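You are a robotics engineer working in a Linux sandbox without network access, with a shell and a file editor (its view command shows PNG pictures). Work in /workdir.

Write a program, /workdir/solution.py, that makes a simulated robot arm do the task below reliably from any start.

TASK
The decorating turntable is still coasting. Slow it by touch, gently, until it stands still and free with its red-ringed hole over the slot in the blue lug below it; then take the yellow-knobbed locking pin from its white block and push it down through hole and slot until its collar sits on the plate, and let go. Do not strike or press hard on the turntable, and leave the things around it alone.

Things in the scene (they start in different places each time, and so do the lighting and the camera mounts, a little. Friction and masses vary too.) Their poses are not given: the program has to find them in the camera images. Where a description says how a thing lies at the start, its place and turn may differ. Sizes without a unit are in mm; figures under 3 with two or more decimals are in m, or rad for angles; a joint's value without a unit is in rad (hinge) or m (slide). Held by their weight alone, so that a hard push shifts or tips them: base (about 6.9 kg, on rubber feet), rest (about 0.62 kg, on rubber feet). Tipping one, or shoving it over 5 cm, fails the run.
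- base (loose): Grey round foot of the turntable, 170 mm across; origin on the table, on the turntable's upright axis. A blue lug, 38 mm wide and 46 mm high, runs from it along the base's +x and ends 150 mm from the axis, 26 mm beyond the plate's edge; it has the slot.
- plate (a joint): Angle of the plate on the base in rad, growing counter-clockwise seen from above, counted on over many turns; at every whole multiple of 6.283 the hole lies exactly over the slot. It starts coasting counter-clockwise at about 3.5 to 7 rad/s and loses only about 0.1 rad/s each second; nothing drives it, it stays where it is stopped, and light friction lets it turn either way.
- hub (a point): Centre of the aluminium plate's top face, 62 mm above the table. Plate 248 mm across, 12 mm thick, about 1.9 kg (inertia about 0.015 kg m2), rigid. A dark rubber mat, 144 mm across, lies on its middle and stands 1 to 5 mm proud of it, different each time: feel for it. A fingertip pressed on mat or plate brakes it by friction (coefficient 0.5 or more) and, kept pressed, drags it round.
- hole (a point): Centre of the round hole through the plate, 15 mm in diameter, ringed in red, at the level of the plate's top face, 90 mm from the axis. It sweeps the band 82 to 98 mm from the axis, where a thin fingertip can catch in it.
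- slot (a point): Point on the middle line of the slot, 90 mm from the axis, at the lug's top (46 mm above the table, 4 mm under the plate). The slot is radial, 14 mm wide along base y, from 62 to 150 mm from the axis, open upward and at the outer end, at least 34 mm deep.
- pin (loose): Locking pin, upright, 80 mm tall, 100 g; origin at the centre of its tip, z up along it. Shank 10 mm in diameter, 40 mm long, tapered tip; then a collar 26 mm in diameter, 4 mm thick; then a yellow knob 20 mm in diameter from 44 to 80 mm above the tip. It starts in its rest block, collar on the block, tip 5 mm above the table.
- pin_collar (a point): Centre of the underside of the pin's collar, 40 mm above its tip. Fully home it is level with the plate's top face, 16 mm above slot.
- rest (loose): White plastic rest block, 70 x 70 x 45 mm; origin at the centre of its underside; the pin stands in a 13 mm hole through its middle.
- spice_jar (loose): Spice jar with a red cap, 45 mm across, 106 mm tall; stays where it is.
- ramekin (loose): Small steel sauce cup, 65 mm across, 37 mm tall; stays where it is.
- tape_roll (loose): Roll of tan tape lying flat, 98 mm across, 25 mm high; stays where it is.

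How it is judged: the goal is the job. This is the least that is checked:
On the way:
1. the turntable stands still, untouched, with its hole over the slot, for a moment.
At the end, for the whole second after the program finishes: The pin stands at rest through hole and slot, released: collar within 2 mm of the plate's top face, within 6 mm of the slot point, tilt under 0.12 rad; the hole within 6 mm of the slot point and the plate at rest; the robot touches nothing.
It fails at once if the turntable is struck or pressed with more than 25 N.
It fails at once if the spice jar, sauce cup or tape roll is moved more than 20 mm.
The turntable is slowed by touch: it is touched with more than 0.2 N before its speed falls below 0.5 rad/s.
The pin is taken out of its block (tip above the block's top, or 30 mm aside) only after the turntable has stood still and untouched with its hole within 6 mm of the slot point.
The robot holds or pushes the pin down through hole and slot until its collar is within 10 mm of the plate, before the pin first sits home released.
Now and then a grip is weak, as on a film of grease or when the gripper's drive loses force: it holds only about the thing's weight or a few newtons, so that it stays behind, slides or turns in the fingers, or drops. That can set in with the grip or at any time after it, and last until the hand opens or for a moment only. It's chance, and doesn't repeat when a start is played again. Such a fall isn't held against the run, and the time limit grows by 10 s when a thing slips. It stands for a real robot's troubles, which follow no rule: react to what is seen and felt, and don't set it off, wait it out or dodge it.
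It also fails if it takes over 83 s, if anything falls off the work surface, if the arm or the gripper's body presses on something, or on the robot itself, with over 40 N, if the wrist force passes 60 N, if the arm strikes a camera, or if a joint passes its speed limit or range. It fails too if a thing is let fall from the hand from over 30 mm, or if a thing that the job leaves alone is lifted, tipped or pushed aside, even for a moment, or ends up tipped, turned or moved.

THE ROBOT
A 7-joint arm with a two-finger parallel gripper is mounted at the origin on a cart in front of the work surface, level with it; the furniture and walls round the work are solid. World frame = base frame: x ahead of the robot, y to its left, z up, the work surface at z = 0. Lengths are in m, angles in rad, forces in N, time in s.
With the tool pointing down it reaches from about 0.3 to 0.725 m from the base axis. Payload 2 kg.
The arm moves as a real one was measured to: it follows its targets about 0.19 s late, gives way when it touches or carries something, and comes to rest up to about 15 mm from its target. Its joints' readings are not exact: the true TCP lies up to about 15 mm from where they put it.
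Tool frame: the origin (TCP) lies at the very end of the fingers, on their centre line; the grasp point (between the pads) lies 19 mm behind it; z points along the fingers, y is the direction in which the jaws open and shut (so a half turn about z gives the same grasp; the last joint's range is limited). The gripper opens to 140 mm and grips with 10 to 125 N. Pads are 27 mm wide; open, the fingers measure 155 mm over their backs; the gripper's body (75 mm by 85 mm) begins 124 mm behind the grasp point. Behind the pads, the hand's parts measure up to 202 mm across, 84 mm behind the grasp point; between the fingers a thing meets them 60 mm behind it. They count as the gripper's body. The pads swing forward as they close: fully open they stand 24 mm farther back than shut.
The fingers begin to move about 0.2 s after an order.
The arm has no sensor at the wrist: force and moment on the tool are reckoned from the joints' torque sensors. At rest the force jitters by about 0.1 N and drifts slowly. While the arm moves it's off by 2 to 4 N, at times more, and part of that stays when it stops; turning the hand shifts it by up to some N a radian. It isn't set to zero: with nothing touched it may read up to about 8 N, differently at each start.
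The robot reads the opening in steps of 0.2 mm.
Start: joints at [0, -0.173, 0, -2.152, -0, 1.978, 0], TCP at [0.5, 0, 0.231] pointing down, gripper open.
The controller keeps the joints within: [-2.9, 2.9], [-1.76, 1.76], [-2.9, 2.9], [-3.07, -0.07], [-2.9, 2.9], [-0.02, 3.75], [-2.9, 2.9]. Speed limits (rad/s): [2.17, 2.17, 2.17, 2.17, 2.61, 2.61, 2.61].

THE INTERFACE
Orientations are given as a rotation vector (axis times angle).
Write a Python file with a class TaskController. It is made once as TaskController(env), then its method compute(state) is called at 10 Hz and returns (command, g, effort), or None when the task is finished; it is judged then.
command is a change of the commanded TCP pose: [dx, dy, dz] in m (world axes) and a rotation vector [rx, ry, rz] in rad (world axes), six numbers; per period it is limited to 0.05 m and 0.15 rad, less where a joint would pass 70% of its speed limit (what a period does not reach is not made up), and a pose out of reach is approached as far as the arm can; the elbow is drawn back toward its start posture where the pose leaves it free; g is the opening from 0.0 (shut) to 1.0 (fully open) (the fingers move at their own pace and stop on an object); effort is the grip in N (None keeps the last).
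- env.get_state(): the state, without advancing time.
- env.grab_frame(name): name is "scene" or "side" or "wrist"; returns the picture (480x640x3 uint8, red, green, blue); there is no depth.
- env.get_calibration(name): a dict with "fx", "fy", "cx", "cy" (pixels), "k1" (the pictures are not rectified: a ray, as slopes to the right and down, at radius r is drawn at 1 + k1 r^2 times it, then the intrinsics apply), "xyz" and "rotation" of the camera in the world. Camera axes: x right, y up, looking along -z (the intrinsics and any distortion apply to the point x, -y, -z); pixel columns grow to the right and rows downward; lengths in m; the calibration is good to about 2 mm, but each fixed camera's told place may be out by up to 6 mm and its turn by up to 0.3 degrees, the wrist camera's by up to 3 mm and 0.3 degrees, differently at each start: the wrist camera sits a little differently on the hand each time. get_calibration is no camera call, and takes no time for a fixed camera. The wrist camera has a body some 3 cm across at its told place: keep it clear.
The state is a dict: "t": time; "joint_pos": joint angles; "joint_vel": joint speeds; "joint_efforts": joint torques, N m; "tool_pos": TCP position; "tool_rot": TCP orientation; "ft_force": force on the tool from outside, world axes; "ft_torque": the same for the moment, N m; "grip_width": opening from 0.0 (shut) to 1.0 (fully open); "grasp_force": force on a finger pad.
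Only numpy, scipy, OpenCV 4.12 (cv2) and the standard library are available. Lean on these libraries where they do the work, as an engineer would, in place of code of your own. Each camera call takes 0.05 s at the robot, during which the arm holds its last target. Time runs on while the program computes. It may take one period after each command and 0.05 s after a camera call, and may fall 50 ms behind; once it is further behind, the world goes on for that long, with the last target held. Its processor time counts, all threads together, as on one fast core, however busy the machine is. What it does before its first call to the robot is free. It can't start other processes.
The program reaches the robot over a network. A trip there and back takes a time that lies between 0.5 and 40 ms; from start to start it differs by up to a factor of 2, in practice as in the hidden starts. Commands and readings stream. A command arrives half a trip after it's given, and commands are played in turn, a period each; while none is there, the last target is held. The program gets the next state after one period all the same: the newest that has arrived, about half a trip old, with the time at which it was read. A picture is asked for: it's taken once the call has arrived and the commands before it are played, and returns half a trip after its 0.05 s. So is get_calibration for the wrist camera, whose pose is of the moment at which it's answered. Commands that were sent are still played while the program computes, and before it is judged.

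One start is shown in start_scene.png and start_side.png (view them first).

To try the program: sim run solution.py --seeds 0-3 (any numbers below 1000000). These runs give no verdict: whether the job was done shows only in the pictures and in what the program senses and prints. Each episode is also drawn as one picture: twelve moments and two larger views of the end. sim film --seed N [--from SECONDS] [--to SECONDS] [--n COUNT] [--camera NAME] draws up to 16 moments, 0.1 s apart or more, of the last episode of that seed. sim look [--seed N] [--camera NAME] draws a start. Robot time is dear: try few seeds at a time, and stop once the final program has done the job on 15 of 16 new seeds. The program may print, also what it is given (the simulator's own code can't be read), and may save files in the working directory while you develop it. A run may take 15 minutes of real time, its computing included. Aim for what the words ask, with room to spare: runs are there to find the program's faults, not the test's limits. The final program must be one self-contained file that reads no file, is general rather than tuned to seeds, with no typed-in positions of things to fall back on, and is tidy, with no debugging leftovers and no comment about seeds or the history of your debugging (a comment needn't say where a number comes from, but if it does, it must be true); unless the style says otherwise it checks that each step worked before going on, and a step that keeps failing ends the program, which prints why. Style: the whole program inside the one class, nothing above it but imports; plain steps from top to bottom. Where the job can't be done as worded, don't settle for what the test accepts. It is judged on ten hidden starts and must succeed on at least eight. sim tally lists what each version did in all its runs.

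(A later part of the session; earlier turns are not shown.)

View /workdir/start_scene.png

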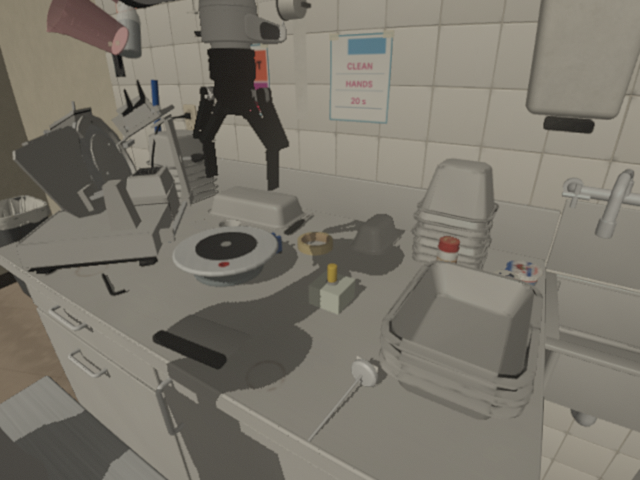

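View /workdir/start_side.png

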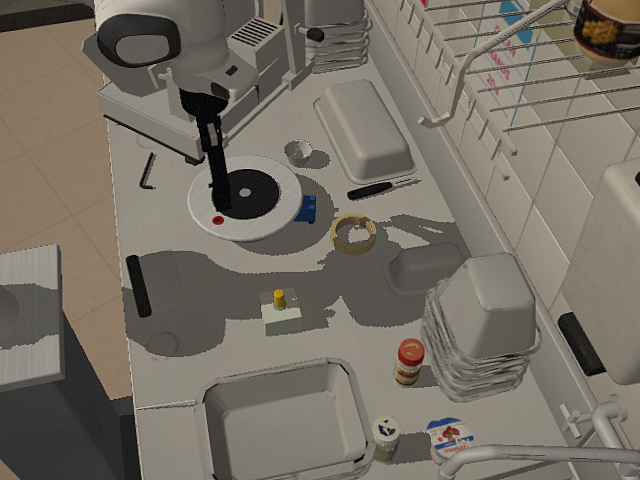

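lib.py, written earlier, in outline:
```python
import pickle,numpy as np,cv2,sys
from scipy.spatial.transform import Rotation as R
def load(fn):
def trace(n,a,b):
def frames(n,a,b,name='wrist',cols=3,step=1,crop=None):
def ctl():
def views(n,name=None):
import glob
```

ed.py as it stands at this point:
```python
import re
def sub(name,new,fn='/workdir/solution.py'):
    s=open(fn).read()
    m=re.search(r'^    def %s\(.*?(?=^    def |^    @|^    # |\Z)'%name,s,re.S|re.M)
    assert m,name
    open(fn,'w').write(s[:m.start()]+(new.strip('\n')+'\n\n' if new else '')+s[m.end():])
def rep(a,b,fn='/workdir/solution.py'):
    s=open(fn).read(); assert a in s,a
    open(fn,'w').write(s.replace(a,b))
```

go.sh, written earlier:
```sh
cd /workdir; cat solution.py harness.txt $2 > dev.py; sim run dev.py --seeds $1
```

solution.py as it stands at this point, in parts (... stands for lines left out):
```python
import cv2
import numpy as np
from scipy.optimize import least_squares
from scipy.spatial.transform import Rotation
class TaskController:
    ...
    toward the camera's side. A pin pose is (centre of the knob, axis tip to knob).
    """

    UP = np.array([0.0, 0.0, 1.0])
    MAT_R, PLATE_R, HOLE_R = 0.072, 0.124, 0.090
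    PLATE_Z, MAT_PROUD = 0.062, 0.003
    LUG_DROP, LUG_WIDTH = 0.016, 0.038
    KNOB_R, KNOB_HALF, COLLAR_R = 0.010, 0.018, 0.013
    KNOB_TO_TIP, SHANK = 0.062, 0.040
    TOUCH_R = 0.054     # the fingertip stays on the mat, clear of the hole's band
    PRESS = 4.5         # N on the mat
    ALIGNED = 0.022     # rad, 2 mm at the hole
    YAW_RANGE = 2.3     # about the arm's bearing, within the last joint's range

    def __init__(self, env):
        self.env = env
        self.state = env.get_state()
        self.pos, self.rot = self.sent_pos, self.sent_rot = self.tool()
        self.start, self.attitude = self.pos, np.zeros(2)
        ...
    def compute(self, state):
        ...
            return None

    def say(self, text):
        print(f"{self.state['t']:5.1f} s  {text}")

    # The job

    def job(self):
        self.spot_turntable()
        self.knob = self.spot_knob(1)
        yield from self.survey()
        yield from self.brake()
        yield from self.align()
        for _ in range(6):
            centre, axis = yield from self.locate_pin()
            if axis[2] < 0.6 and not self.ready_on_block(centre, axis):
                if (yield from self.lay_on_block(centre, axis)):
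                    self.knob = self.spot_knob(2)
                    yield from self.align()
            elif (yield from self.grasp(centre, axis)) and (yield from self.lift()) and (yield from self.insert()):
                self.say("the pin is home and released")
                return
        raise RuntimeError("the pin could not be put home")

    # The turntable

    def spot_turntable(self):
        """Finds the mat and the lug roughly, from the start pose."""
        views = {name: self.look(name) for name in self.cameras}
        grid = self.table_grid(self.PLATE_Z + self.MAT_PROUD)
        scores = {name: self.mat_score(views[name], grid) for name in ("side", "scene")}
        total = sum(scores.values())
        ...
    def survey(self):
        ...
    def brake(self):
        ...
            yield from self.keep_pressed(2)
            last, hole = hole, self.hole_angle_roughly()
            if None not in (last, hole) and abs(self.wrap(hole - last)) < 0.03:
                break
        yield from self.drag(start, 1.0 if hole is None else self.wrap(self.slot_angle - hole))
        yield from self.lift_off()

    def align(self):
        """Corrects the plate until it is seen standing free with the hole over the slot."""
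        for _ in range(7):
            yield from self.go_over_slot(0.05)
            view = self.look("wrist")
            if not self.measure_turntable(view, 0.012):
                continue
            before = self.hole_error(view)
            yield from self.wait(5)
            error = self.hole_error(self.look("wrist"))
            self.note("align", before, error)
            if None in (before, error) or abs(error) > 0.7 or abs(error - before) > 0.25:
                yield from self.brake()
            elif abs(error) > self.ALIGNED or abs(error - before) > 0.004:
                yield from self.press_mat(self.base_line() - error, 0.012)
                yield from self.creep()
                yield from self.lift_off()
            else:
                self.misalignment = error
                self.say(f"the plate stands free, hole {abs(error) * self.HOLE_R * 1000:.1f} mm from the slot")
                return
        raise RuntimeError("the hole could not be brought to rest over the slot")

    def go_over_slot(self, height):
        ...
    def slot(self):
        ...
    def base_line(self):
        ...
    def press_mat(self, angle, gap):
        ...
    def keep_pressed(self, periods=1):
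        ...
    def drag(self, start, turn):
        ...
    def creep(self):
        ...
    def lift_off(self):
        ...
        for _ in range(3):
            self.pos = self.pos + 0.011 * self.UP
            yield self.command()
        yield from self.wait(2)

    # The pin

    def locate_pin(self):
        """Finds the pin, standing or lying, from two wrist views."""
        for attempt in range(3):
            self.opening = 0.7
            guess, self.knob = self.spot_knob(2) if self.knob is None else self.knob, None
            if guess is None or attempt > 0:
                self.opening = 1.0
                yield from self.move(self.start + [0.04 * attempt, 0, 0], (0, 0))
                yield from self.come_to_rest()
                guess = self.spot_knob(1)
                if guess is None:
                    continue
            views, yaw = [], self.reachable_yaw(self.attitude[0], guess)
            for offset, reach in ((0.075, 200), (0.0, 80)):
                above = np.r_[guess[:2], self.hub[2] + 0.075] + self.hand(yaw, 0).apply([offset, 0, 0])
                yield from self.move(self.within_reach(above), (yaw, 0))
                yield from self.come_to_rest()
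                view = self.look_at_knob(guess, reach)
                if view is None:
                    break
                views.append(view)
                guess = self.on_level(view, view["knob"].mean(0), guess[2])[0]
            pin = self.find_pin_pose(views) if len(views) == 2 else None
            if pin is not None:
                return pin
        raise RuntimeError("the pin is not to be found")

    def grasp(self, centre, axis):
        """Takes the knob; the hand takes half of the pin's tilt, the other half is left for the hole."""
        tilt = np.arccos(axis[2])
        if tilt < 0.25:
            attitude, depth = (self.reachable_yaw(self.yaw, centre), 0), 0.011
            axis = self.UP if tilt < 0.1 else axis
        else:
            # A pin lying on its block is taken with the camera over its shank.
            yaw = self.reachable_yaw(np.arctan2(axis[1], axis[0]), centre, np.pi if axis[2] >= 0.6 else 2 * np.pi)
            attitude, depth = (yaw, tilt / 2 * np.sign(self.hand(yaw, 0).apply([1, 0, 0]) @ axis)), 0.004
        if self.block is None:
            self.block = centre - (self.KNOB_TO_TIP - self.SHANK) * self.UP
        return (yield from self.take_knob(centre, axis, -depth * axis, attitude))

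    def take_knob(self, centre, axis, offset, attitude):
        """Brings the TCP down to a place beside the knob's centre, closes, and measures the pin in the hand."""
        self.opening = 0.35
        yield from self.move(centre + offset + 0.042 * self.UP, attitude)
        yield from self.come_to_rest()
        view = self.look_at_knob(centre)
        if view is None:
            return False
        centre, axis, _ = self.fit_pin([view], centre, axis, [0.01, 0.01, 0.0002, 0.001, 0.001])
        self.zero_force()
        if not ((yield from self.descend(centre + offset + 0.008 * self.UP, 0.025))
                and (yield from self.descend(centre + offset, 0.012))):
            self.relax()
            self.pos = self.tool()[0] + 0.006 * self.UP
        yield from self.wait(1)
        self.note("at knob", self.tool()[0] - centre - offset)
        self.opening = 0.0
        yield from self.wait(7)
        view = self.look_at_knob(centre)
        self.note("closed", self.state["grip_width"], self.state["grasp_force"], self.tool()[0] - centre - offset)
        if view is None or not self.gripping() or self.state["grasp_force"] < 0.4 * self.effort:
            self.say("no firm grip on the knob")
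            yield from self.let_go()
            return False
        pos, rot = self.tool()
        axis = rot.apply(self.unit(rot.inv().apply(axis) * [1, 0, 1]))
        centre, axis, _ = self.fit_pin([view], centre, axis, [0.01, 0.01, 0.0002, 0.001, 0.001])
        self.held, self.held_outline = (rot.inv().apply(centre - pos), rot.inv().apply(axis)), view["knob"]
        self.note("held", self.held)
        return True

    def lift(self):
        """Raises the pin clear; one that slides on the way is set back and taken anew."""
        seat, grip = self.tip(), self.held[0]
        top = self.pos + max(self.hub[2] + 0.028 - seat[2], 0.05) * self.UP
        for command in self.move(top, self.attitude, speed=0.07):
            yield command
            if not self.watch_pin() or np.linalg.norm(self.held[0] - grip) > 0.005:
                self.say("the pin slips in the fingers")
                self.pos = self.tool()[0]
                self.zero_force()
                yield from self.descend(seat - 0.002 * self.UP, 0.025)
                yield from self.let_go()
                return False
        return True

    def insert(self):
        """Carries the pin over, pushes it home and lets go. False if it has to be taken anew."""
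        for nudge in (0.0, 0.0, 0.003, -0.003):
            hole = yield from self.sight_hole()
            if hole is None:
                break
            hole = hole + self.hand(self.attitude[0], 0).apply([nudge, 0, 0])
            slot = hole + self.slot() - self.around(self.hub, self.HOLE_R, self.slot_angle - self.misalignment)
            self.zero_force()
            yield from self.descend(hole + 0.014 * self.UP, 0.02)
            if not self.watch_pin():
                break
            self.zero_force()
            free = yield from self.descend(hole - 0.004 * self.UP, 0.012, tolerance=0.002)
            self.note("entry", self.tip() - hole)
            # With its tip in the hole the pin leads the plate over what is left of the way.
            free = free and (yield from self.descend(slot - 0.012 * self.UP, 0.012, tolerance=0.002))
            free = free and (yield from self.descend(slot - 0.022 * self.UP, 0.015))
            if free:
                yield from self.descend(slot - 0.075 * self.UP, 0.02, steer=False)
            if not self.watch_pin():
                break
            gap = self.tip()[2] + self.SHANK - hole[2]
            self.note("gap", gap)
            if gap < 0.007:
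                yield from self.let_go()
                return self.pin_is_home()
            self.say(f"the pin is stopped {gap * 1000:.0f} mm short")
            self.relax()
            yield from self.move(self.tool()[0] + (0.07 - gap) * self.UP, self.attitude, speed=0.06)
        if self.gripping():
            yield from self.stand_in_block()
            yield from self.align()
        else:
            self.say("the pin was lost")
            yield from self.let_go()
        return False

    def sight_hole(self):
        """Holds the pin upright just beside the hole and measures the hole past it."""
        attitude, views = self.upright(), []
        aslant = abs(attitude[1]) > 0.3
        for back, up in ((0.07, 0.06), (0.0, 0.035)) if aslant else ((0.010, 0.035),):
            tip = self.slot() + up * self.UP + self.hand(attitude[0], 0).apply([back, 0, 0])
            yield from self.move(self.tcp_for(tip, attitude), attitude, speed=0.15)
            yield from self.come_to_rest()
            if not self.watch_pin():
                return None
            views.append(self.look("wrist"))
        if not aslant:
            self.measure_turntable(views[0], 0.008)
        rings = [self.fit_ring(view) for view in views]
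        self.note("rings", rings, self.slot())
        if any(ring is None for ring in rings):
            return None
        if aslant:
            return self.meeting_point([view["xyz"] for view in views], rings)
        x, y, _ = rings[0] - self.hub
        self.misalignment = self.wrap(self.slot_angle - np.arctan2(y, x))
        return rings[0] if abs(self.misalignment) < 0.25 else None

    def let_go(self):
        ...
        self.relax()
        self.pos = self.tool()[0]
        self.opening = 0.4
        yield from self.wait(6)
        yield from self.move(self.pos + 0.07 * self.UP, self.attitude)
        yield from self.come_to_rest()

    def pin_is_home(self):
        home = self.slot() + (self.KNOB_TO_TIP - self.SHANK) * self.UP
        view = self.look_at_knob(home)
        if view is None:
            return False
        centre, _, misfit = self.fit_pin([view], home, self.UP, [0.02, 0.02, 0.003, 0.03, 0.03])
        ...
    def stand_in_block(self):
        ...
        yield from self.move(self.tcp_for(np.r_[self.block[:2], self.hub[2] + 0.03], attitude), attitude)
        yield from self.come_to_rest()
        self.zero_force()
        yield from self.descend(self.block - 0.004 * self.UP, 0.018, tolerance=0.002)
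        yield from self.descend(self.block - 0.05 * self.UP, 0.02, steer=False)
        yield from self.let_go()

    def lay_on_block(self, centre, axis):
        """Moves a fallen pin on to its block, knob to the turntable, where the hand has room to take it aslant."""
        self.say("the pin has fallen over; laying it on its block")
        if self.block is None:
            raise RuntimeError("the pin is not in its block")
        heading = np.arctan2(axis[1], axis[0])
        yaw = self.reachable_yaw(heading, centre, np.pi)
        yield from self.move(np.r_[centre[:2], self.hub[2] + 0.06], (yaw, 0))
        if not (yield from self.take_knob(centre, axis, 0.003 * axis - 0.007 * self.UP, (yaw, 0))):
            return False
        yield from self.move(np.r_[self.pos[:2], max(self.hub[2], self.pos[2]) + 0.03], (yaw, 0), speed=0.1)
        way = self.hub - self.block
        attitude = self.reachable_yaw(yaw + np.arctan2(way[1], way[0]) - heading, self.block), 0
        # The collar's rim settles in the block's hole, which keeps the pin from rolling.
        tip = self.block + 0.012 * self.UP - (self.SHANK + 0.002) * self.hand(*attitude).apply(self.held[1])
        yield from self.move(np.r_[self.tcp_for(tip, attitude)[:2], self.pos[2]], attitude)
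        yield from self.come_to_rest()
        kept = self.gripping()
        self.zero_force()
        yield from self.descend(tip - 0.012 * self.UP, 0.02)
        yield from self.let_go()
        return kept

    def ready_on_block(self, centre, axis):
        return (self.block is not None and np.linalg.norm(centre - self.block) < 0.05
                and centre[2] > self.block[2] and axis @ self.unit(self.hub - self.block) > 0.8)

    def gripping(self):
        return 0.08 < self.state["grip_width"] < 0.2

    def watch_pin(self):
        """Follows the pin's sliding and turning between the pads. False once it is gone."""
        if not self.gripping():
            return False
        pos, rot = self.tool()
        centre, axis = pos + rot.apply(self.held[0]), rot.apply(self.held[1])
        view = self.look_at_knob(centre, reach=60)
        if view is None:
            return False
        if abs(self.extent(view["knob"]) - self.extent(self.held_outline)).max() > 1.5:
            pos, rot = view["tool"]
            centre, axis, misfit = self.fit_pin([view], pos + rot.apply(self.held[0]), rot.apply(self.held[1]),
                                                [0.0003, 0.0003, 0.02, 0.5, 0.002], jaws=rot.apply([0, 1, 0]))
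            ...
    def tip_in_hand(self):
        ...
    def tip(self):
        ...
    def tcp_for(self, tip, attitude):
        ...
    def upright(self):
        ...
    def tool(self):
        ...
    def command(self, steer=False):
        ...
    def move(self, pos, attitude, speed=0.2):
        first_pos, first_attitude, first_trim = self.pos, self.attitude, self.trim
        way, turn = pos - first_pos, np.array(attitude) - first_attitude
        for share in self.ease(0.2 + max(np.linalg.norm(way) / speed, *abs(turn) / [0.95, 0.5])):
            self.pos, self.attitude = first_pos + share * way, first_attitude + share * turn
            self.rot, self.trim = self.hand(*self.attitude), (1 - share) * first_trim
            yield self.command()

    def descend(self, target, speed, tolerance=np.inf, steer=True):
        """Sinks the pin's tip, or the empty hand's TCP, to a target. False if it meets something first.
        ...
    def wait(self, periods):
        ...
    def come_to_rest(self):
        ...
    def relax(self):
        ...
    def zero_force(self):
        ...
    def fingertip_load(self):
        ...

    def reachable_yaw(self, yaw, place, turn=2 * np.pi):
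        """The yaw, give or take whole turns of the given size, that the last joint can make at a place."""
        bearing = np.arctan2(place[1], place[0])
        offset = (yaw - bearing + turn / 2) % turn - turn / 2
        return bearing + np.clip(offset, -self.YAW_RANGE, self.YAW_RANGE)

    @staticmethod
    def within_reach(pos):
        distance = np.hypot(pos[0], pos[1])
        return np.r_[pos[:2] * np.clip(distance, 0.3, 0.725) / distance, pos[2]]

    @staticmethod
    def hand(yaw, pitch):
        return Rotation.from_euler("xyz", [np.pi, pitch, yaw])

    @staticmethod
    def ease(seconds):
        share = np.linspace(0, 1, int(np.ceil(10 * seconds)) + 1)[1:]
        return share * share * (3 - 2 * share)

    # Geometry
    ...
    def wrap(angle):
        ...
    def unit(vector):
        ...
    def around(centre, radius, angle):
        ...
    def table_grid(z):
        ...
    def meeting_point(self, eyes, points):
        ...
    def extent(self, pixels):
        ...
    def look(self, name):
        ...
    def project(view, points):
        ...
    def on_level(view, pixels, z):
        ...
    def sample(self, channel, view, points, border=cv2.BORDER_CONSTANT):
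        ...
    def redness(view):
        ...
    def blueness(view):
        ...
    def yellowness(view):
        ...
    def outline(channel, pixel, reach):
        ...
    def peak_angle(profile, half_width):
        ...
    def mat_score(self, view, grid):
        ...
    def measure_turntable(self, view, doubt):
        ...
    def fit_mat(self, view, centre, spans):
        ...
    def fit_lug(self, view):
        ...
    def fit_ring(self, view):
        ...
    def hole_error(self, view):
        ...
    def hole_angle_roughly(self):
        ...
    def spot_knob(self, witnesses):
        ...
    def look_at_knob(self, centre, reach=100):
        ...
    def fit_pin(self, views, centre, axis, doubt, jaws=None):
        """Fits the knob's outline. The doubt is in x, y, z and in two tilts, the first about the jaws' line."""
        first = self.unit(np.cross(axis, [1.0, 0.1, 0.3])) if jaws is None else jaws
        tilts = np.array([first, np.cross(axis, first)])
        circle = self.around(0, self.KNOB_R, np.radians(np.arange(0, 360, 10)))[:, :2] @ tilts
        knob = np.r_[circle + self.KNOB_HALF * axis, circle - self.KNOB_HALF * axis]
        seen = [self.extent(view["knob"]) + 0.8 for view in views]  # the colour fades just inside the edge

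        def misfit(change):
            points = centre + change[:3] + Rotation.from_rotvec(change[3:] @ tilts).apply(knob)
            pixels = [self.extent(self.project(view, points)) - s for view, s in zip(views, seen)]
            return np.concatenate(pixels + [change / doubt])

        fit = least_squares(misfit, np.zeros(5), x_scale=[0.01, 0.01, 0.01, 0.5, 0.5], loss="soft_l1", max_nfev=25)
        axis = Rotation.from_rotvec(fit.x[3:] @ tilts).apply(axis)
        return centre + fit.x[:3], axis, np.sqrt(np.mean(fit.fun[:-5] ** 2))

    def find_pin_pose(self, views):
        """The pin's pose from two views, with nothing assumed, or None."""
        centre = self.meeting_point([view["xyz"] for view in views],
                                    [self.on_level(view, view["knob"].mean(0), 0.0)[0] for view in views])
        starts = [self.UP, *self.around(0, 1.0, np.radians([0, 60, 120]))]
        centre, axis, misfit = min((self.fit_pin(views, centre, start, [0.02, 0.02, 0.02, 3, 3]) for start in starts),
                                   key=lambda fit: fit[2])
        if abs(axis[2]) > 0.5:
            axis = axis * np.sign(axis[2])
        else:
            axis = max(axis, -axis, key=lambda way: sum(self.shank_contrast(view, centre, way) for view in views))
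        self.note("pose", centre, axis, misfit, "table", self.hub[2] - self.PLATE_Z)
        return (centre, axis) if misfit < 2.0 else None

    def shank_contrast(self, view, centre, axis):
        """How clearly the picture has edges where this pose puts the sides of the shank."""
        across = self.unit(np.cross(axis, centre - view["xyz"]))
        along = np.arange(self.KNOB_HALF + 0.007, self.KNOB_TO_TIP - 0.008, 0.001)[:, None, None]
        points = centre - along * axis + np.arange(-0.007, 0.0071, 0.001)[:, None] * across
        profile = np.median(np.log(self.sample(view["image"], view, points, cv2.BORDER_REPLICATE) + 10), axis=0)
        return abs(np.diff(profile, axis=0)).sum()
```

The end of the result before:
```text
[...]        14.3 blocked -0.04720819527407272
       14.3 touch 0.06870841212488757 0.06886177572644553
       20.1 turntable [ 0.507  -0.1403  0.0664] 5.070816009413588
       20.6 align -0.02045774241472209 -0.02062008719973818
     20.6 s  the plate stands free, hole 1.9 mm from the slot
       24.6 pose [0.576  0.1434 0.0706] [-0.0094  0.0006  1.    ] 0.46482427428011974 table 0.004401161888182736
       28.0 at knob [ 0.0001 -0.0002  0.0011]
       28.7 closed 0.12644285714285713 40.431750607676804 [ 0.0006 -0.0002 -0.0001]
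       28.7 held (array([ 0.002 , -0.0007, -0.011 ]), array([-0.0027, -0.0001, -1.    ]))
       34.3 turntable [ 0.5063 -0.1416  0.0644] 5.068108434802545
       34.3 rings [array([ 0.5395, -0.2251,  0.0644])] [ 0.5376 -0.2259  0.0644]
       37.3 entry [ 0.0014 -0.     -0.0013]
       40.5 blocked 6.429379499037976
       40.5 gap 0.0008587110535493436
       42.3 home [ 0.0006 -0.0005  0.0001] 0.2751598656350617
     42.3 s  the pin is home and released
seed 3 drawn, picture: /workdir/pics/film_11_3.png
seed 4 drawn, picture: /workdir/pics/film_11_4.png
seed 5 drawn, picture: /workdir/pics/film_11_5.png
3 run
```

```bash
cd /workdir; cat > inj.txt <<'E'


Rec = TaskController
class TaskController(Rec):
    k = None
    def sight_hole(self):
        if self.k is None: self.k = 0
        return (yield from Rec.sight_hole(self))
    def compute(self, state):
        out = Rec.compute(self, state)
        if self.k is not None and out is not None:
            self.k += 1
            if DROP <= self.k < DROP + 4:
                if self.k == DROP: print('INJECTED DROP', state['t'])
                return out[0], 0.3, out[2]
        return out
E
(cat inj.txt; echo DROP=10) > i.txt; bash go.sh 4 i.txt
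```

```text
seed 4: stopped at 83.00 s: out of time (83.0 s)
  peaks (forces smoothed over 0.04 s; joint_speed as a share of its limit): {'wrist_N': 18.49, 'joint_speed': 0.46}
  printed:
    /workdir/d/r499
       0.1 found 2.1229882 {'side': array([0.616, 0.124, 0.062]), 'scene': array([0.612, 0.128, 0.062])} 3.9811264876634884 0.36863095
       0.3 knob [0.2768 0.145  0.1429] [ 0.604 -0.144  0.085]
       2.0 turntable [0.6261 0.1161 0.0596] 3.927927633415685
       4.6 blocked 0.8809100810717329
       4.6 touch 0.06663569985706033 0.0626086646706229
       9.2 turntable [0.6256 0.1174 0.0635] 3.929732685606893
       9.7 align 0.13412122429637385 0.13405245363984974
       12.0 blocked -0.3289509639658932
       12.0 touch 0.06657709012603656 0.06663569985706033
       16.0 turntable [0.6256 0.1174 0.0637] 3.929732685606894
       16.5 align -0.0037936063455372704 -0.003555048708420827
     16.5 s  the plate stands free, hole 0.3 mm from the slot
       19.9 pose [ 0.6052 -0.1487  0.0679] [-0.0197 -0.0053  0.9998] 0.3243599199990301 table 0.0017491248666755277
       23.2 at knob [0.0001 0.0003 0.0013]
       23.9 closed 0.12763571428571427 40.56256704032421 [0.0002 0.0006 0.0001]
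       23.9 held (array([ 0.001 ,  0.0001, -0.0109]), array([-0.0045, -0.    , -1.    ]))
    INJECTED DROP 27.1583
     28.6 s  the pin was lost
       30.4 knob [0.3851 0.2445 0.2289] [ 0.568 -0.024  0.012]
       33.1 pose [ 0.5737 -0.0343  0.0148] [0.1614 0.7743 0.6119] 0.8351406911673068 table 0.0017491248666755277
       37.3 blocked -0.4623912672070707
       37.4 at knob [ 0.0005 -0.0017  0.0027]
       38.1 closed 0.11689999999999998 40.99405691027641 [ 0.0023 -0.0025  0.0054]
       38.1 held (array([ 0.0066,  0.0003, -0.    ]), array([ 0.4378, -0.0001, -0.8991]))
       39.4 moved in hand (array([0.0109, 0.0005, 0.0092]), array([ 0.8251, -0.0001, -0.5649])) 0.3696966373523688
     39.4 s  the pin slips in the fingers
       40.7 blocked 5.965513564559851
       42.5 knob [0.3741 0.2561 0.2816] [ 0.576 -0.016  0.012]
       45.8 pose [ 0.5776 -0.0277  0.014 ] [0.1362 0.7863 0.6026] 0.8848717641301209 table 0.0017491248666755277
       49.0 blocked 0.8154803662067716
       49.1 at knob [-0.0014 -0.0017  0.0184]
       49.8 closed 0.0 0.0 [ 0.0002 -0.0016  0.0211]
     49.8 s  no firm grip on the knob
       51.6 knob [0.3743 0.2598 0.2877] [ 0.576 -0.016  0.012]
       54.9 pose [ 0.5776 -0.0272  0.0114] [-0.1628 -0.9847 -0.0619] 0.8650270370331367 table 0.0017491248666755277
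     54.9 s  the pin has fallen over; laying it on its block
       58.7 at knob [0.0001 0.0002 0.0013]
       59.4 closed 0.1228642857142857 40.839133858680725 [0.0004 0.0003 0.    ]
       59.4 held (array([ 0.0041,  0.0001, -0.0072]), array([-0.9972, -0.    ,  0.0749]))
       67.7 blocked 6.949466580530322
       69.5 knob [0.3056 0.1902 0.2436] [ 0.604 -0.108  0.065]
       73.7 turntable [0.6259 0.1171 0.0635] 3.928830158776135
       74.2 align 1.1815902362468993 1.1816661153436048
       76.8 blocked 1.3023278300256842
       76.8 touch 0.06657725590835468 0.06657709012603656
       81.1 turntable [0.6256 0.1175 0.0636] 3.928830158776136
       81.6 align -0.31251900101258556 -0.31267866683941925
seed 4 drawn, picture: /workdir/pics/film_12_4.png
1 run
```

```bash
cd /workdir; python3 - <<'E'
from lib import *
ims=[]
F=[f for f in allf(499) if f['name']=='wrist']
for t in (31.9,33.1,35,44.5,45.8,53.7,54.9,59.4,69.5):
        f=min(F,key=lambda f:abs(f['state']['t']-t)); im=cv2.resize(np.ascontiguousarray(f['image'][120:360,160:480,::-1]),None,fx=2,fy=2,interpolation=cv2.INTER_CUBIC)
        cv2.putText(im,'%.1f'%f['state']['t'],(5,25),0,.8,(0,0,255),2); ims.append(im)
cv2.imwrite('m1.png',np.vstack([np.hstack(ims[i:i+3]) for i in (0,3,6)]))
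E
```

View /workdir/m1.png

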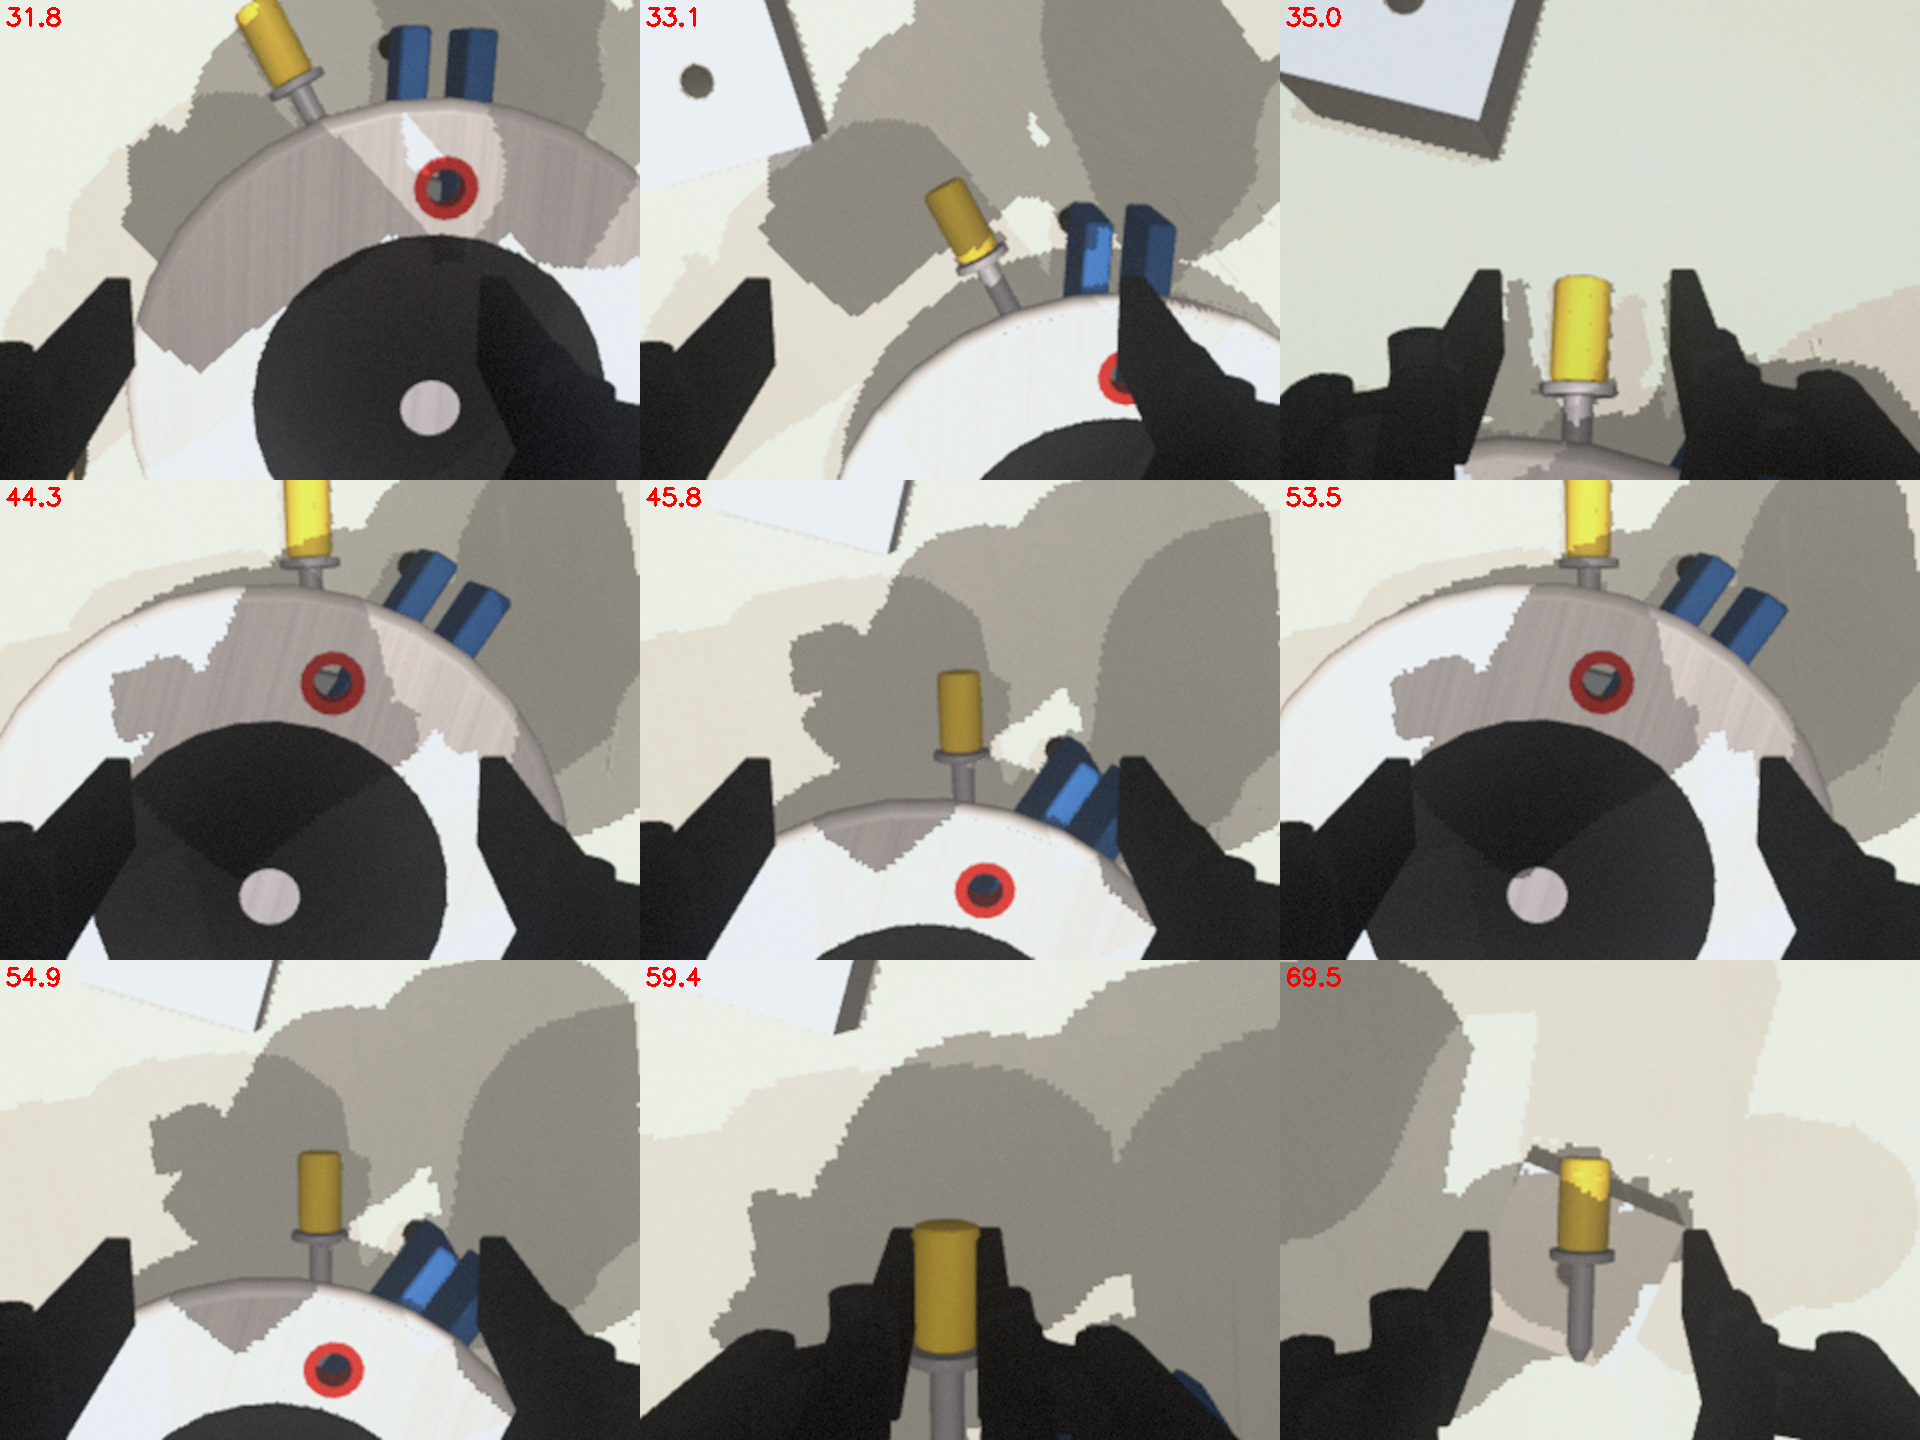

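```bash
cd /workdir; python3 - <<'E'
from ed import *
sub('job','''
    def job(self):
        self.spot_turntable()
        knob = self.spot_knob(1)
        yield from self.survey()
        yield from self.brake()
        yield from self.align(self.ALIGNED)
        for _ in range(6):
            pin = yield from self.locate_pin(knob)
            if self.is_lying(pin[1]):
                pin = yield from self.lay_on_block(*pin)
                if pin is not None:
                    yield from self.align(self.LEADABLE / 2)
            if pin is not None and (yield from self.grasp(*pin)) and (yield from self.lift()):
                if (yield from self.insert()):
                    self.say("the pin is home and released")
                    return
            knob = self.spot_knob(2)
        raise RuntimeError("the pin could not be put home")
''')
rep("def align(self):","def align(self, tolerance):")
rep("abs(error) > self.ALIGNED or","abs(error) > tolerance or")
rep("            yield from self.stand_in_block()\n            yield from self.align()","            yield from self.stand_in_block()\n            yield from self.align(self.ALIGNED)")
rep("    YAW_RANGE =","    LEADABLE = 0.24     # rad that the pin, its tip in the hole, may still turn the plate\n    YAW_RANGE =")
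rep("abs(self.misalignment) < 0.25","abs(self.misalignment) < self.LEADABLE")
rep("def locate_pin(self):","def locate_pin(self, guess):")
rep('''            guess, self.knob = self.spot_knob(2) if self.knob is None else self.knob, None
''','')
rep("np.pi if axis[2] >= 0.6 else 2 * np.pi","2 * np.pi if self.is_lying(axis) else np.pi")
sub('ready_on_block','''
    @staticmethod
    def is_lying(axis):
        return axis[2] < 0.5
''')
rep('''        centre, axis, _ = self.fit_pin([view], centre, axis, [0.01, 0.01, 0.0002, 0.001, 0.001])
        self.zero_force()''','''        swing = 0.2 if self.is_lying(axis) else 0.001
        centre, axis, _ = self.fit_pin([view], centre, axis, [0.01, 0.01, 0.0002, 0.001, swing])
        self.zero_force()''')
rep('''        first = self.unit(np.cross(axis, [1.0, 0.1, 0.3])) if jaws is None else jaws
''','''        first = self.unit(np.cross(axis, [1e-6, 0.0, 1.0])) if jaws is None else jaws
''')
rep('''"""Fits the knob's outline. The doubt is in x, y, z and in two tilts, the first about the jaws' line."""''','''"""Fits a pin pose to the knob's outlines; returns it with the misfit in pixels.

        The doubt is in x, y, z and two turns: the first about the jaws' line, or else about a level line.
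        """''')
sub('find_pin_pose','''
    def find_pin_pose(self, views):
        """The pin's pose from two views, standing or lying, whichever fits better; or None."""
        centre = self.meeting_point([view["xyz"] for view in views],
                                    [self.on_level(view, view["knob"].mean(0), 0.0)[0] for view in views])
        standing = self.fit_pin(views, centre, self.UP, [0.02, 0.02, 0.02, 0.5, 0.5])
        if standing[1][2] > 0.85 and standing[2] < 0.7:
            self.note("pose", standing, "table", self.hub[2] - self.PLATE_Z)
            return standing[:2]
        centre, axis, misfit = min((self.fit_pin(views, centre, way, [0.02, 0.02, 0.02, 0.002, 3.0])
                                    for way in self.around(0, 1.0, np.radians([0, 60, 120]))), key=lambda fit: fit[2])
        self.note("pose", standing, centre, axis, misfit, [sum(self.shank_contrast(view, centre, way) for view in views) for way in (axis, -axis)])
        if standing[1][2] > 0.85 and standing[2] < min(misfit, 2.0):
            return standing[:2]
        axis = max(axis, -axis, key=lambda way: sum(self.shank_contrast(view, centre, way) for view in views))
        return (centre, self.unit(axis * [1, 1, 0] - self.LYING_DIP * self.UP)) if misfit < 2.0 else None
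''')
rep("    TOUCH_R =","    LYING_DIP = 0.07    # a lying pin rests on its collar and the end of its knob\n    TOUCH_R =")
sub('lay_on_block','''
    def lay_on_block(self, centre, axis):
        """Moves a fallen pin on to its block, knob toward the turntable, where the hand can take it aslant.

        Returns the pin's new pose, or None.
        """
        if self.block is None:
            raise RuntimeError("the pin is not in its block")
        way = self.unit((self.hub - self.block) * [1, 1, 0])
        if np.linalg.norm(centre - self.block) < 0.04 and centre[2] > self.block[2] and axis @ way > 0.8:
            return centre, axis
        self.say("the pin has fallen over; laying it on its block")
        heading = np.arctan2(axis[1], axis[0])
        yaw = self.reachable_yaw(heading, centre, np.pi)
        if centre[2] < self.hub[2]:
            yield from self.move(np.r_[centre[:2], self.hub[2] + 0.04], (yaw, 0))
        if not (yield from self.take_knob(centre, axis, 0.003 * axis - 0.007 * self.UP, (yaw, 0))):
            return None
        outward = (self.tip() - self.hub) * [1, 1, 0]
        overlap = self.PLATE_R + 0.02 - np.linalg.norm(outward)
        if centre[2] < self.hub[2] and overlap > 0:  # its shank lies under the plate's rim
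            yield from self.move(self.pos + overlap * self.unit(outward) + 0.025 * self.UP, (yaw, 0), speed=0.07)
            yield from self.wait(2)
        yield from self.move(np.r_[self.pos[:2], max(self.hub[2], centre[2]) + 0.035], (yaw, 0), speed=0.12)
        yield from self.wait(1)
        attitude = self.reachable_yaw(yaw + np.arctan2(way[1], way[0]) - heading, self.block), 0
        # The collar's rim settles in the block's hole, which keeps the pin from rolling.
        tip = self.block + 0.012 * self.UP - (self.SHANK + 0.002) * self.hand(*attitude).apply(self.held[1])
        yield from self.move(np.r_[self.tcp_for(tip, attitude)[:2], self.pos[2]], attitude)
        yield from self.move(self.tcp_for(tip + 0.02 * self.UP, attitude), attitude, speed=0.1)
        yield from self.wait(3)
        self.zero_force()
        yield from self.descend(tip - 0.012 * self.UP, 0.02)
        kept = self.gripping()
        yield from self.let_go()
        centre = self.block + 0.0105 * self.UP + (self.KNOB_HALF + 0.002) * way
        return (centre, self.unit(way - self.LYING_DIP * self.UP)) if kept else None
''')
sub('lift','''
    def lift(self):
        """Raises the pin clear; one that slides on the way is set back, to be taken anew."""
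        seat, grip = self.tip(), self.held[0]
        top = self.pos + max(self.hub[2] + 0.028 - seat[2], 0.05) * self.UP
        for command in self.move(top, self.attitude, speed=0.08):
            yield command
            if not self.watch_pin() or np.linalg.norm(self.held[0] - grip) > 0.005:
                break
        if self.gripping() and np.linalg.norm(self.held[0] - grip) <= 0.005:
            return True
        self.say("the pin slips in the fingers")
        if self.gripping() and abs(self.attitude[1]) < 0.3 and self.tip()[2] > seat[2] + 0.028:
            yield from self.stand_in_block()
        else:
            self.pos = self.tool()[0]
            self.zero_force()
            yield from self.descend(seat - 0.004 * self.UP, 0.025)
            yield from self.let_go()
        return False
''')
rep('''            self.rot, self.trim = self.hand(*self.attitude), (1 - share) * first_trim
            yield self.command()
''','''            self.rot, self.trim = self.hand(*self.attitude), (1 - share) * first_trim
            yield self.command()
            if self.held is not None and not self.gripping():
                return
''')
rep("slot - 0.075 * self.UP, 0.02, steer=False","slot - 0.075 * self.UP, 0.025, steer=False")
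E
python3 - <<'E'
from lib import *
c=ctl(); c.note=print; np.set_printoptions(precision=3)
V=views(499,'wrist')
for ts in ((18.6,19.9),(31.8,33.1),(44.3,45.8),(53.5,54.9)):
    vs=[min(V,key=lambda f:abs(f['state']['t']-t)) for t in ts]; c.hub=vs[0]['hub']
    for v in vs: v['knob']=c.outline(c.yellowness(v),np.array([320,200]),200)
    print(c.find_pin_pose(vs))
E
(cat inj.txt; echo DROP=10) > i.txt; bash go.sh 4 i.txt
```

```text
pose (array([ 0.605, -0.149,  0.068]), array([-0.02 , -0.005,  1.   ]), np.float64(0.32420281899034437)) table 0.0017491248666755277
(array([ 0.605, -0.149,  0.068]), array([-0.02 , -0.005,  1.   ]))
pose (array([ 0.574, -0.034,  0.015]), array([0.161, 0.772, 0.615]), np.float64(0.8316369631697204)) [ 0.574 -0.034  0.012] [0.251 0.968 0.   ] 0.8772366886038331 [np.float32(0.12369251), np.float32(5.304173)]
(array([ 0.574, -0.034,  0.012]), array([-0.25 , -0.966, -0.07 ]))
pose (array([ 0.578, -0.028,  0.014]), array([0.136, 0.784, 0.605]), np.float64(0.8886131816647004)) [ 0.578 -0.027  0.011] [0.164 0.986 0.   ] 0.8999884502802632 [np.float32(0.11671209), np.float32(2.5288243)]
(array([ 0.578, -0.027,  0.011]), array([-0.164, -0.984, -0.07 ]))
pose (array([ 0.577, -0.028,  0.014]), array([0.142, 0.779, 0.611]), np.float64(0.9125422152758307)) [ 0.578 -0.027  0.012] [0.164 0.987 0.   ] 0.8783817236962566 [np.float32(0.14275837), np.float32(2.5633335)]
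(array([ 0.578, -0.027,  0.012]), array([-0.163, -0.984, -0.07 ]))
seed 4: stopped at 83.00 s: out of time (83.0 s)
  peaks (forces smoothed over 0.04 s; joint_speed as a share of its limit): {'wrist_N': 8.54, 'joint_speed': 0.48}
  printed:
    /workdir/d/r499
       0.1 found 2.1229882 {'side': array([0.616, 0.124, 0.062]), 'scene': array([0.612, 0.128, 0.062])} 3.9811264876634884 0.36863095
       0.3 knob [0.2768 0.145  0.1429] [ 0.604 -0.144  0.085]
       2.0 turntable [0.6261 0.1161 0.0596] 3.927927633415685
       4.6 blocked 0.8809100810717329
       4.6 touch 0.06663569985706033 0.0626086646706229
       9.2 turntable [0.6256 0.1174 0.0635] 3.929732685606893
       9.7 align 0.13412122429637385 0.13405245363984974
       12.0 blocked -0.3289509639658932
       12.0 touch 0.06657709012603656 0.06663569985706033
       16.0 turntable [0.6256 0.1174 0.0637] 3.929732685606894
       16.5 align -0.0037936063455372704 -0.003555048708420827
     16.5 s  the plate stands free, hole 0.3 mm from the slot
       19.9 pose (array([ 0.6052, -0.1487,  0.0679]), array([-0.0197, -0.0053,  0.9998]), np.float64(0.32420281892357117)) table 0.0017491248666755277
       23.2 at knob [0.0001 0.0003 0.0013]
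       23.9 closed 0.12763571428571427 40.56113809347153 [0.0002 0.0006 0.0001]
       23.9 held (array([ 0.001 ,  0.0001, -0.0109]), array([-0.0045, -0.    , -1.    ]))
    INJECTED DROP 26.8583
     28.0 s  the pin was lost
       29.8 knob [0.3217 0.231  0.2375] [ 0.568 -0.024  0.012]
       32.5 pose (array([ 0.5736, -0.0338,  0.0146]), array([0.165 , 0.7838, 0.5986]), np.float64(0.7827977718495683)) [ 0.574  -0.0334  0.0116] [0.256  0.9667 0.    ] 0.7998059958402803 [np.float32(0.15530396), np.float32(5.143443)]
     32.5 s  the pin has fallen over; laying it on its block
       36.6 at knob [ 0.0001 -0.0003  0.0013]
       37.3 closed 0.1228642857142857 40.83679150789976 [ 0.0006 -0.0004  0.    ]
       37.3 held (array([ 0.0048,  0.0001, -0.0071]), array([-0.9976, -0.    ,  0.0689]))
       45.6 blocked 5.929253048477317
       51.4 turntable [0.6259 0.1174 0.0635] 3.9288301602464477
       52.0 align 0.005945551660193615 0.0058090016087319896
     52.0 s  the plate stands free, hole 0.5 mm from the slot
       56.9 blocked 0.8645294994323807
       57.0 at knob [-0.0004 -0.0008  0.0047]
       57.7 closed 0.12047857142857142 40.43359614908695 [ 0.0006 -0.0029  0.0083]
       57.7 held (array([0.0109, 0.0003, 0.0007]), array([ 0.7175,  0.0001, -0.6966]))
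       64.6 rings [array([0.5537, 0.0516, 0.0635]), array([0.5524, 0.0505, 0.0635])] [0.5624 0.0536 0.0635]
       68.0 entry [ 0.0002  0.     -0.0019]
       70.9 blocked 5.799073068690783
       70.9 gap -0.002012545090210087
       72.7 home [-0.0115  0.0048 -0.0055] 0.22053434653774684
       72.8 knob [0.     0.1696 0.3042] [0.556 0.072 0.085]
       76.8 pose (array([0.5584, 0.0545, 0.086 ]), array([-0.0069,  0.0035,  1.    ]), np.float64(0.6149355551435951)) table 0.0015032137468579537
       80.7 at knob [0.     0.     0.0012]
       81.3 closed 0.12644285714285713 40.945800952613354 [ 0.0006 -0.0002  0.    ]
       81.3 held (array([ 0.001 ,  0.0001, -0.0109]), array([-0.0123, -0.    , -0.9999]))
seed 4 drawn, picture: /workdir/pics/film_13_4.png
1 run
```

```bash
cd /workdir; python3 - <<'E'
from ed import *
sub('job','''
    def job(self):
        self.spot_turntable()
        knob = self.spot_knob(1)
        yield from self.survey()
        yield from self.brake()
        yield from self.align(self.ALIGNED)
        slot = None
        for _ in range(6):
            pin = yield from self.locate_pin(knob)
            if slot is not None and self.is_home(*pin, self.slot()):
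                break
            if self.is_lying(pin[1]):
                pin = yield from self.lay_on_block(*pin)
                if pin is not None:
                    yield from self.align(self.LEADABLE / 2)
            if pin is not None and (yield from self.grasp(*pin)) and (yield from self.lift()):
                slot = yield from self.insert()
                if slot is not None and self.looks_home(slot):
                    break
            knob = self.spot_knob(2)
        else:
            raise RuntimeError("the pin could not be put home")
        self.say("the pin is home and released")
''')
rep('''lets go. False if it has to be taken anew."""''','''lets go. Returns where, or None if it must be taken anew."""''')
rep("                return self.pin_is_home()","                return slot")
rep('''            self.say("the pin was lost")
            yield from self.let_go()
        return False''','''            self.say("the pin was lost")
            yield from self.let_go()
        return None''')
sub('pin_is_home','''
    def looks_home(self, slot):
        home = slot + (self.KNOB_TO_TIP - self.SHANK) * self.UP
        view = self.look_at_knob(home)
        if view is None:
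            return False
        centre, axis, misfit = self.fit_pin([view], home, self.UP, [0.02, 0.02, 0.003, 0.03, 0.03])
        self.note("home", centre - home, axis, misfit)
        return misfit < 1.2 and self.is_home(centre, axis, slot)

    def is_home(self, centre, axis, slot):
        collar = centre - (self.KNOB_TO_TIP - self.SHANK) * axis
        return np.linalg.norm(collar - slot) < 0.008 and axis[2] > np.cos(0.12)
''')
rep('''        if not ((yield from self.descend(centre + offset + 0.008 * self.UP, 0.025))
                and (yield from self.descend(centre + offset, 0.012))):
            self.relax()
            self.pos = self.tool()[0] + 0.006 * self.UP
        yield from self.wait(1)
''','''        free = yield from self.descend(centre + offset + 0.008 * self.UP, 0.025)
        if self.is_lying(axis):  # feel for what it lies on
            free = free and (yield from self.descend(centre + offset - 0.02 * self.UP, 0.012))
            if not free:
                centre[2] = self.tool()[0][2] - self.PAD_HALF * abs(np.sin(attitude[1])) + self.KNOB_R + 0.001
        else:
            free = free and (yield from self.descend(centre + offset, 0.012))
        if not free:
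            self.relax()
            self.pos = self.tool()[0] + 0.006 * self.UP
        yield from self.wait(1)
''')
rep("    TOUCH_R =","    PAD_HALF = 0.0135\n    TOUCH_R =")
rep("SHANK = 0.062, 0.040\n    LYING_DIP = 0.07    # a lying pin rests on its collar and the end of its knob\n    PAD_HALF = 0.0135\n","SHANK = 0.062, 0.040\n    PAD_HALF = 0.0135\n    LYING_DIP = 0.07    # a lying pin rests on its collar and the end of its knob\n")
rep("KNOB_R, KNOB_HALF, COLLAR_R = 0.010, 0.018, 0.013","KNOB_R, KNOB_HALF = 0.010, 0.018")
E
(cat inj.txt; echo DROP=18) > i.txt; bash go.sh 1 i.txt;  (cat inj.txt; echo DROP=7) > i.txt; bash go.sh 6 i.txt
```

```text
seed 1: stopped at 93.01 s: out of time (93.01 s)
  peaks (forces smoothed over 0.04 s; joint_speed as a share of its limit): {'wrist_N': 9.71, 'joint_speed': 0.48}
  printed:
    /workdir/d/r328
       0.1 found 2.6798768 {'side': array([ 0.532, -0.136,  0.062]), 'scene': array([ 0.528, -0.132,  0.062])} 2.6177289108012096 0.6409531
       0.3 knob [0.4409 0.3092 0.1519] [0.556 0.16  0.065]
       1.9 turntable [ 0.5336 -0.1448  0.0624] 2.5045085406612015
       4.7 blocked -0.25826149852553626
       4.7 touch 0.06581738370001286 0.06535722565723455
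       10.1 turntable [ 0.5337 -0.1435  0.0624] 2.5045085406612024
       10.6 align 0.618947841911222 0.6240694242452864
       12.9 blocked 1.0912857992286635
       12.9 touch 0.06566924828502085 0.06581738370001286
       16.1 turntable [ 0.5338 -0.1433  0.0626] 2.505411067491963
       16.7 align 0.07011866026457136 0.07008630399707316
       18.9 blocked 1.9966784455400566
       18.9 touch 0.06563687423863052 0.06566924828502085
       22.5 turntable [ 0.5337 -0.1433  0.0625] 2.505411067491964
       23.1 align 0.008016135247159717 0.008317049346319383
     23.1 s  the plate stands free, hole 0.7 mm from the slot
       26.8 pose (array([0.5589, 0.1476, 0.0702]), array([-0.0347,  0.0266,  0.999 ]), np.float64(0.18575951019235562)) table 0.0005449029252318632
       30.1 at knob [ 0.0001 -0.0002  0.0012]
       30.8 closed 0.12644285714285713 40.94373129308224 [0.0011 0.001  0.0001]
       30.8 held (array([-0.0013,  0.0022, -0.0108]), array([ 0.0017, -0.    , -1.    ]))
       32.0 moved in hand (array([-0.0014,  0.0023, -0.0091]), array([-0.0277,  0.0001, -0.9996])) 0.42068270100382155
       32.1 moved in hand (array([-0.0014,  0.0023, -0.0052]), array([-0.0148, -0.    , -0.9999])) 0.4229947915378063
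     32.1 s  the pin slips in the fingers
     32.1 s  putting the pin back in its block
       39.5 blocked 6.162438581768985
       41.3 knob [0.4294 0.284  0.2004] [0.548 0.148 0.085]
       43.7 pose (array([0.5592, 0.1472, 0.0703]), array([-0.0408,  0.022 ,  0.9989]), np.float64(0.2797889390525774)) table 0.0005449029252318632
       47.0 at knob [0.     0.0001 0.0012]
       47.7 closed 0.12644285714285713 40.858344454318285 [0.0009 0.0012 0.0002]
       47.7 held (array([-0.0012,  0.0022, -0.0108]), array([-0.0022, -0.    , -1.    ]))
    INJECTED DROP 51.4083
     52.2 s  the pin was lost
       54.0 knob [0.477  0.2839 0.3228] [ 0.44  -0.176  0.085]
       56.8 pose (array([ 0.4423, -0.181 ,  0.0722]), array([-0.5189, -0.7024,  0.4872]), np.float64(1.2136251804799862)) [ 0.4422 -0.1813  0.0722] [0.5525 0.8335 0.    ] 0.9214519582082727 [np.float32(1.4675612), np.float32(10.792629)]
     56.8 s  the pin has fallen over; laying it on its block
       61.7 blocked 1.567077810513353
       61.8 at knob [ 0.0001 -0.0004 -0.0043]
       62.5 closed 0.1228642857142857 41.252088396577165 [ 0.003   0.0002 -0.0021]
       62.5 held (array([ 0.0011,  0.0021, -0.0092]), array([-0.9969, -0.    ,  0.0785]))
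       67.9 blocked 5.90345580386401
       72.6 turntable [ 0.5339 -0.1438  0.0631] 2.505411067491965
       73.1 align -0.031174576081341332 -0.030784837183333025
     73.1 s  the plate stands free, hole 2.8 mm from the slot
       79.2 blocked -0.4492155894937948
       79.3 at knob [-0.0001  0.0002 -0.0015]
       80.0 closed 0.12167142857142857 41.15843684701758 [ 0.0016 -0.0002  0.0009]
       80.0 held (array([-0.0021,  0.0025,  0.004 ]), array([ 0.7319,  0.    , -0.6814]))
       87.0 rings [array([ 0.462 , -0.0934,  0.0631]), array([ 0.4627, -0.0963,  0.0631])] [ 0.4615 -0.0903  0.0631]
       90.2 entry [-0.0004  0.0004 -0.0022]
       91.4 blocked 5.654262179264827
       91.4 gap 0.0365281531853546
     91.4 s  the pin is stopped 37 mm short
seed 1 drawn, picture: /workdir/pics/film_14_1.png
1 run
seed 6: stopped at 83.00 s: out of time (83.0 s)
  peaks (forces smoothed over 0.04 s; joint_speed as a share of its limit): {'wrist_N': 10.19, 'joint_speed': 0.51}
  printed:
    /workdir/d/r2983
       0.1 found 2.702732 {'side': array([0.516, 0.104, 0.062]), 'scene': array([0.512, 0.108, 0.062])} 5.4689698894406815 0.65697825
       0.3 knob [0.4264 0.1676 0.1477] [ 0.556 -0.144  0.085]
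       3.5 turntable [0.5123 0.0935 0.0623] 5.5706132627763285
       6.2 blocked 0.3605989722855085
       6.2 touch 0.0659306952732513 0.065345569635607
       10.0 turntable [0.5118 0.0947 0.0633] 5.5724183149675355
       10.5 align 0.041638124776881114 0.041651225595471075
       12.7 blocked 0.9244539953710487
       12.7 touch 0.06577995639721887 0.0659306952732513
       16.2 turntable [0.5118 0.0947 0.0633] 5.5724183149675355
       16.7 align -0.0016938267071786584 -0.0016863868090695178
     16.7 s  the plate stands free, hole 0.2 mm from the slot
       19.8 pose (array([ 0.5543, -0.1477,  0.0705]), array([0.0285, 0.0021, 0.9996]), np.float64(0.45702439186971655)) table 0.001291138384978338
       23.1 at knob [0.0001 0.0003 0.0009]
       23.8 closed 0.12644285714285713 40.47836193814874 [ 0.0007  0.0005 -0.0003]
       23.8 held (array([ 0.001 , -0.0008, -0.0113]), array([-0.0026, -0.    , -1.    ]))
    INJECTED DROP 26.4417
     27.5 s  the pin was lost
       29.3 knob [0.4385 0.2709 0.2197] [ 0.604 -0.024  0.012]
       31.9 pose (array([ 0.6029, -0.0435,  0.021 ]), array([ 0.1211, -0.7738,  0.6217]), np.float64(0.915025633623232)) [ 0.6028 -0.0438  0.0147] [-0.1206  0.9927  0.    ] 1.4943719193147764 [np.float32(8.013058), np.float32(7.5264378)]
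     31.9 s  the pin has fallen over; laying it on its block
       40.1 blocked 1.0839800850557042
       40.2 at knob [ 0.0006  0.0008 -0.0038]
       40.9 closed 0.12405714285714284 40.96919657662511 [ 0.0027  0.0024 -0.0015]
       40.9 held (array([ 0.0049, -0.0004, -0.0087]), array([-0.9963, -0.    ,  0.0856]))
       45.1 blocked 6.509308826978049
       51.5 turntable [0.5118 0.0944 0.0629] 5.5724183149675355
       52.0 align -0.01291096046288942 -0.012434858263935311
     52.0 s  the plate stands free, hole 1.1 mm from the slot
       57.5 blocked -1.1969391006070422
       57.5 at knob [-0.0001 -0.0004 -0.0017]
       58.2 closed 0.1228642857142857 42.568253586650826 [ 0.0024 -0.0002  0.0042]
       58.2 held (array([0.0012, 0.0003, 0.0053]), array([ 0.7269, -0.0002, -0.6867]))
       65.9 rings [array([0.5748, 0.0318, 0.0629]), array([0.5742, 0.031 , 0.0629])] [0.5801 0.0357 0.0629]
       69.3 entry [ 0.0003 -0.0002 -0.0018]
       70.3 blocked 5.738904742643382
       70.3 gap 0.036081310719607865
     70.3 s  the pin is stopped 36 mm short
       74.3 rings [array([0.5782, 0.035 , 0.0629]), array([0.5775, 0.0345, 0.0629])] [0.5801 0.0357 0.0629]
       77.8 entry [ 0.0004 -0.0003 -0.0019]
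       78.9 blocked 6.571416052350528
       78.9 gap 0.03556553719511354
     78.9 s  the pin is stopped 36 mm short
       82.9 rings [array([0.5804, 0.0379, 0.0629]), array([0.5797, 0.0372, 0.0629])] [0.5801 0.0357 0.0629]
seed 6 drawn, picture: /workdir/pics/film_15_6.png
1 run
```

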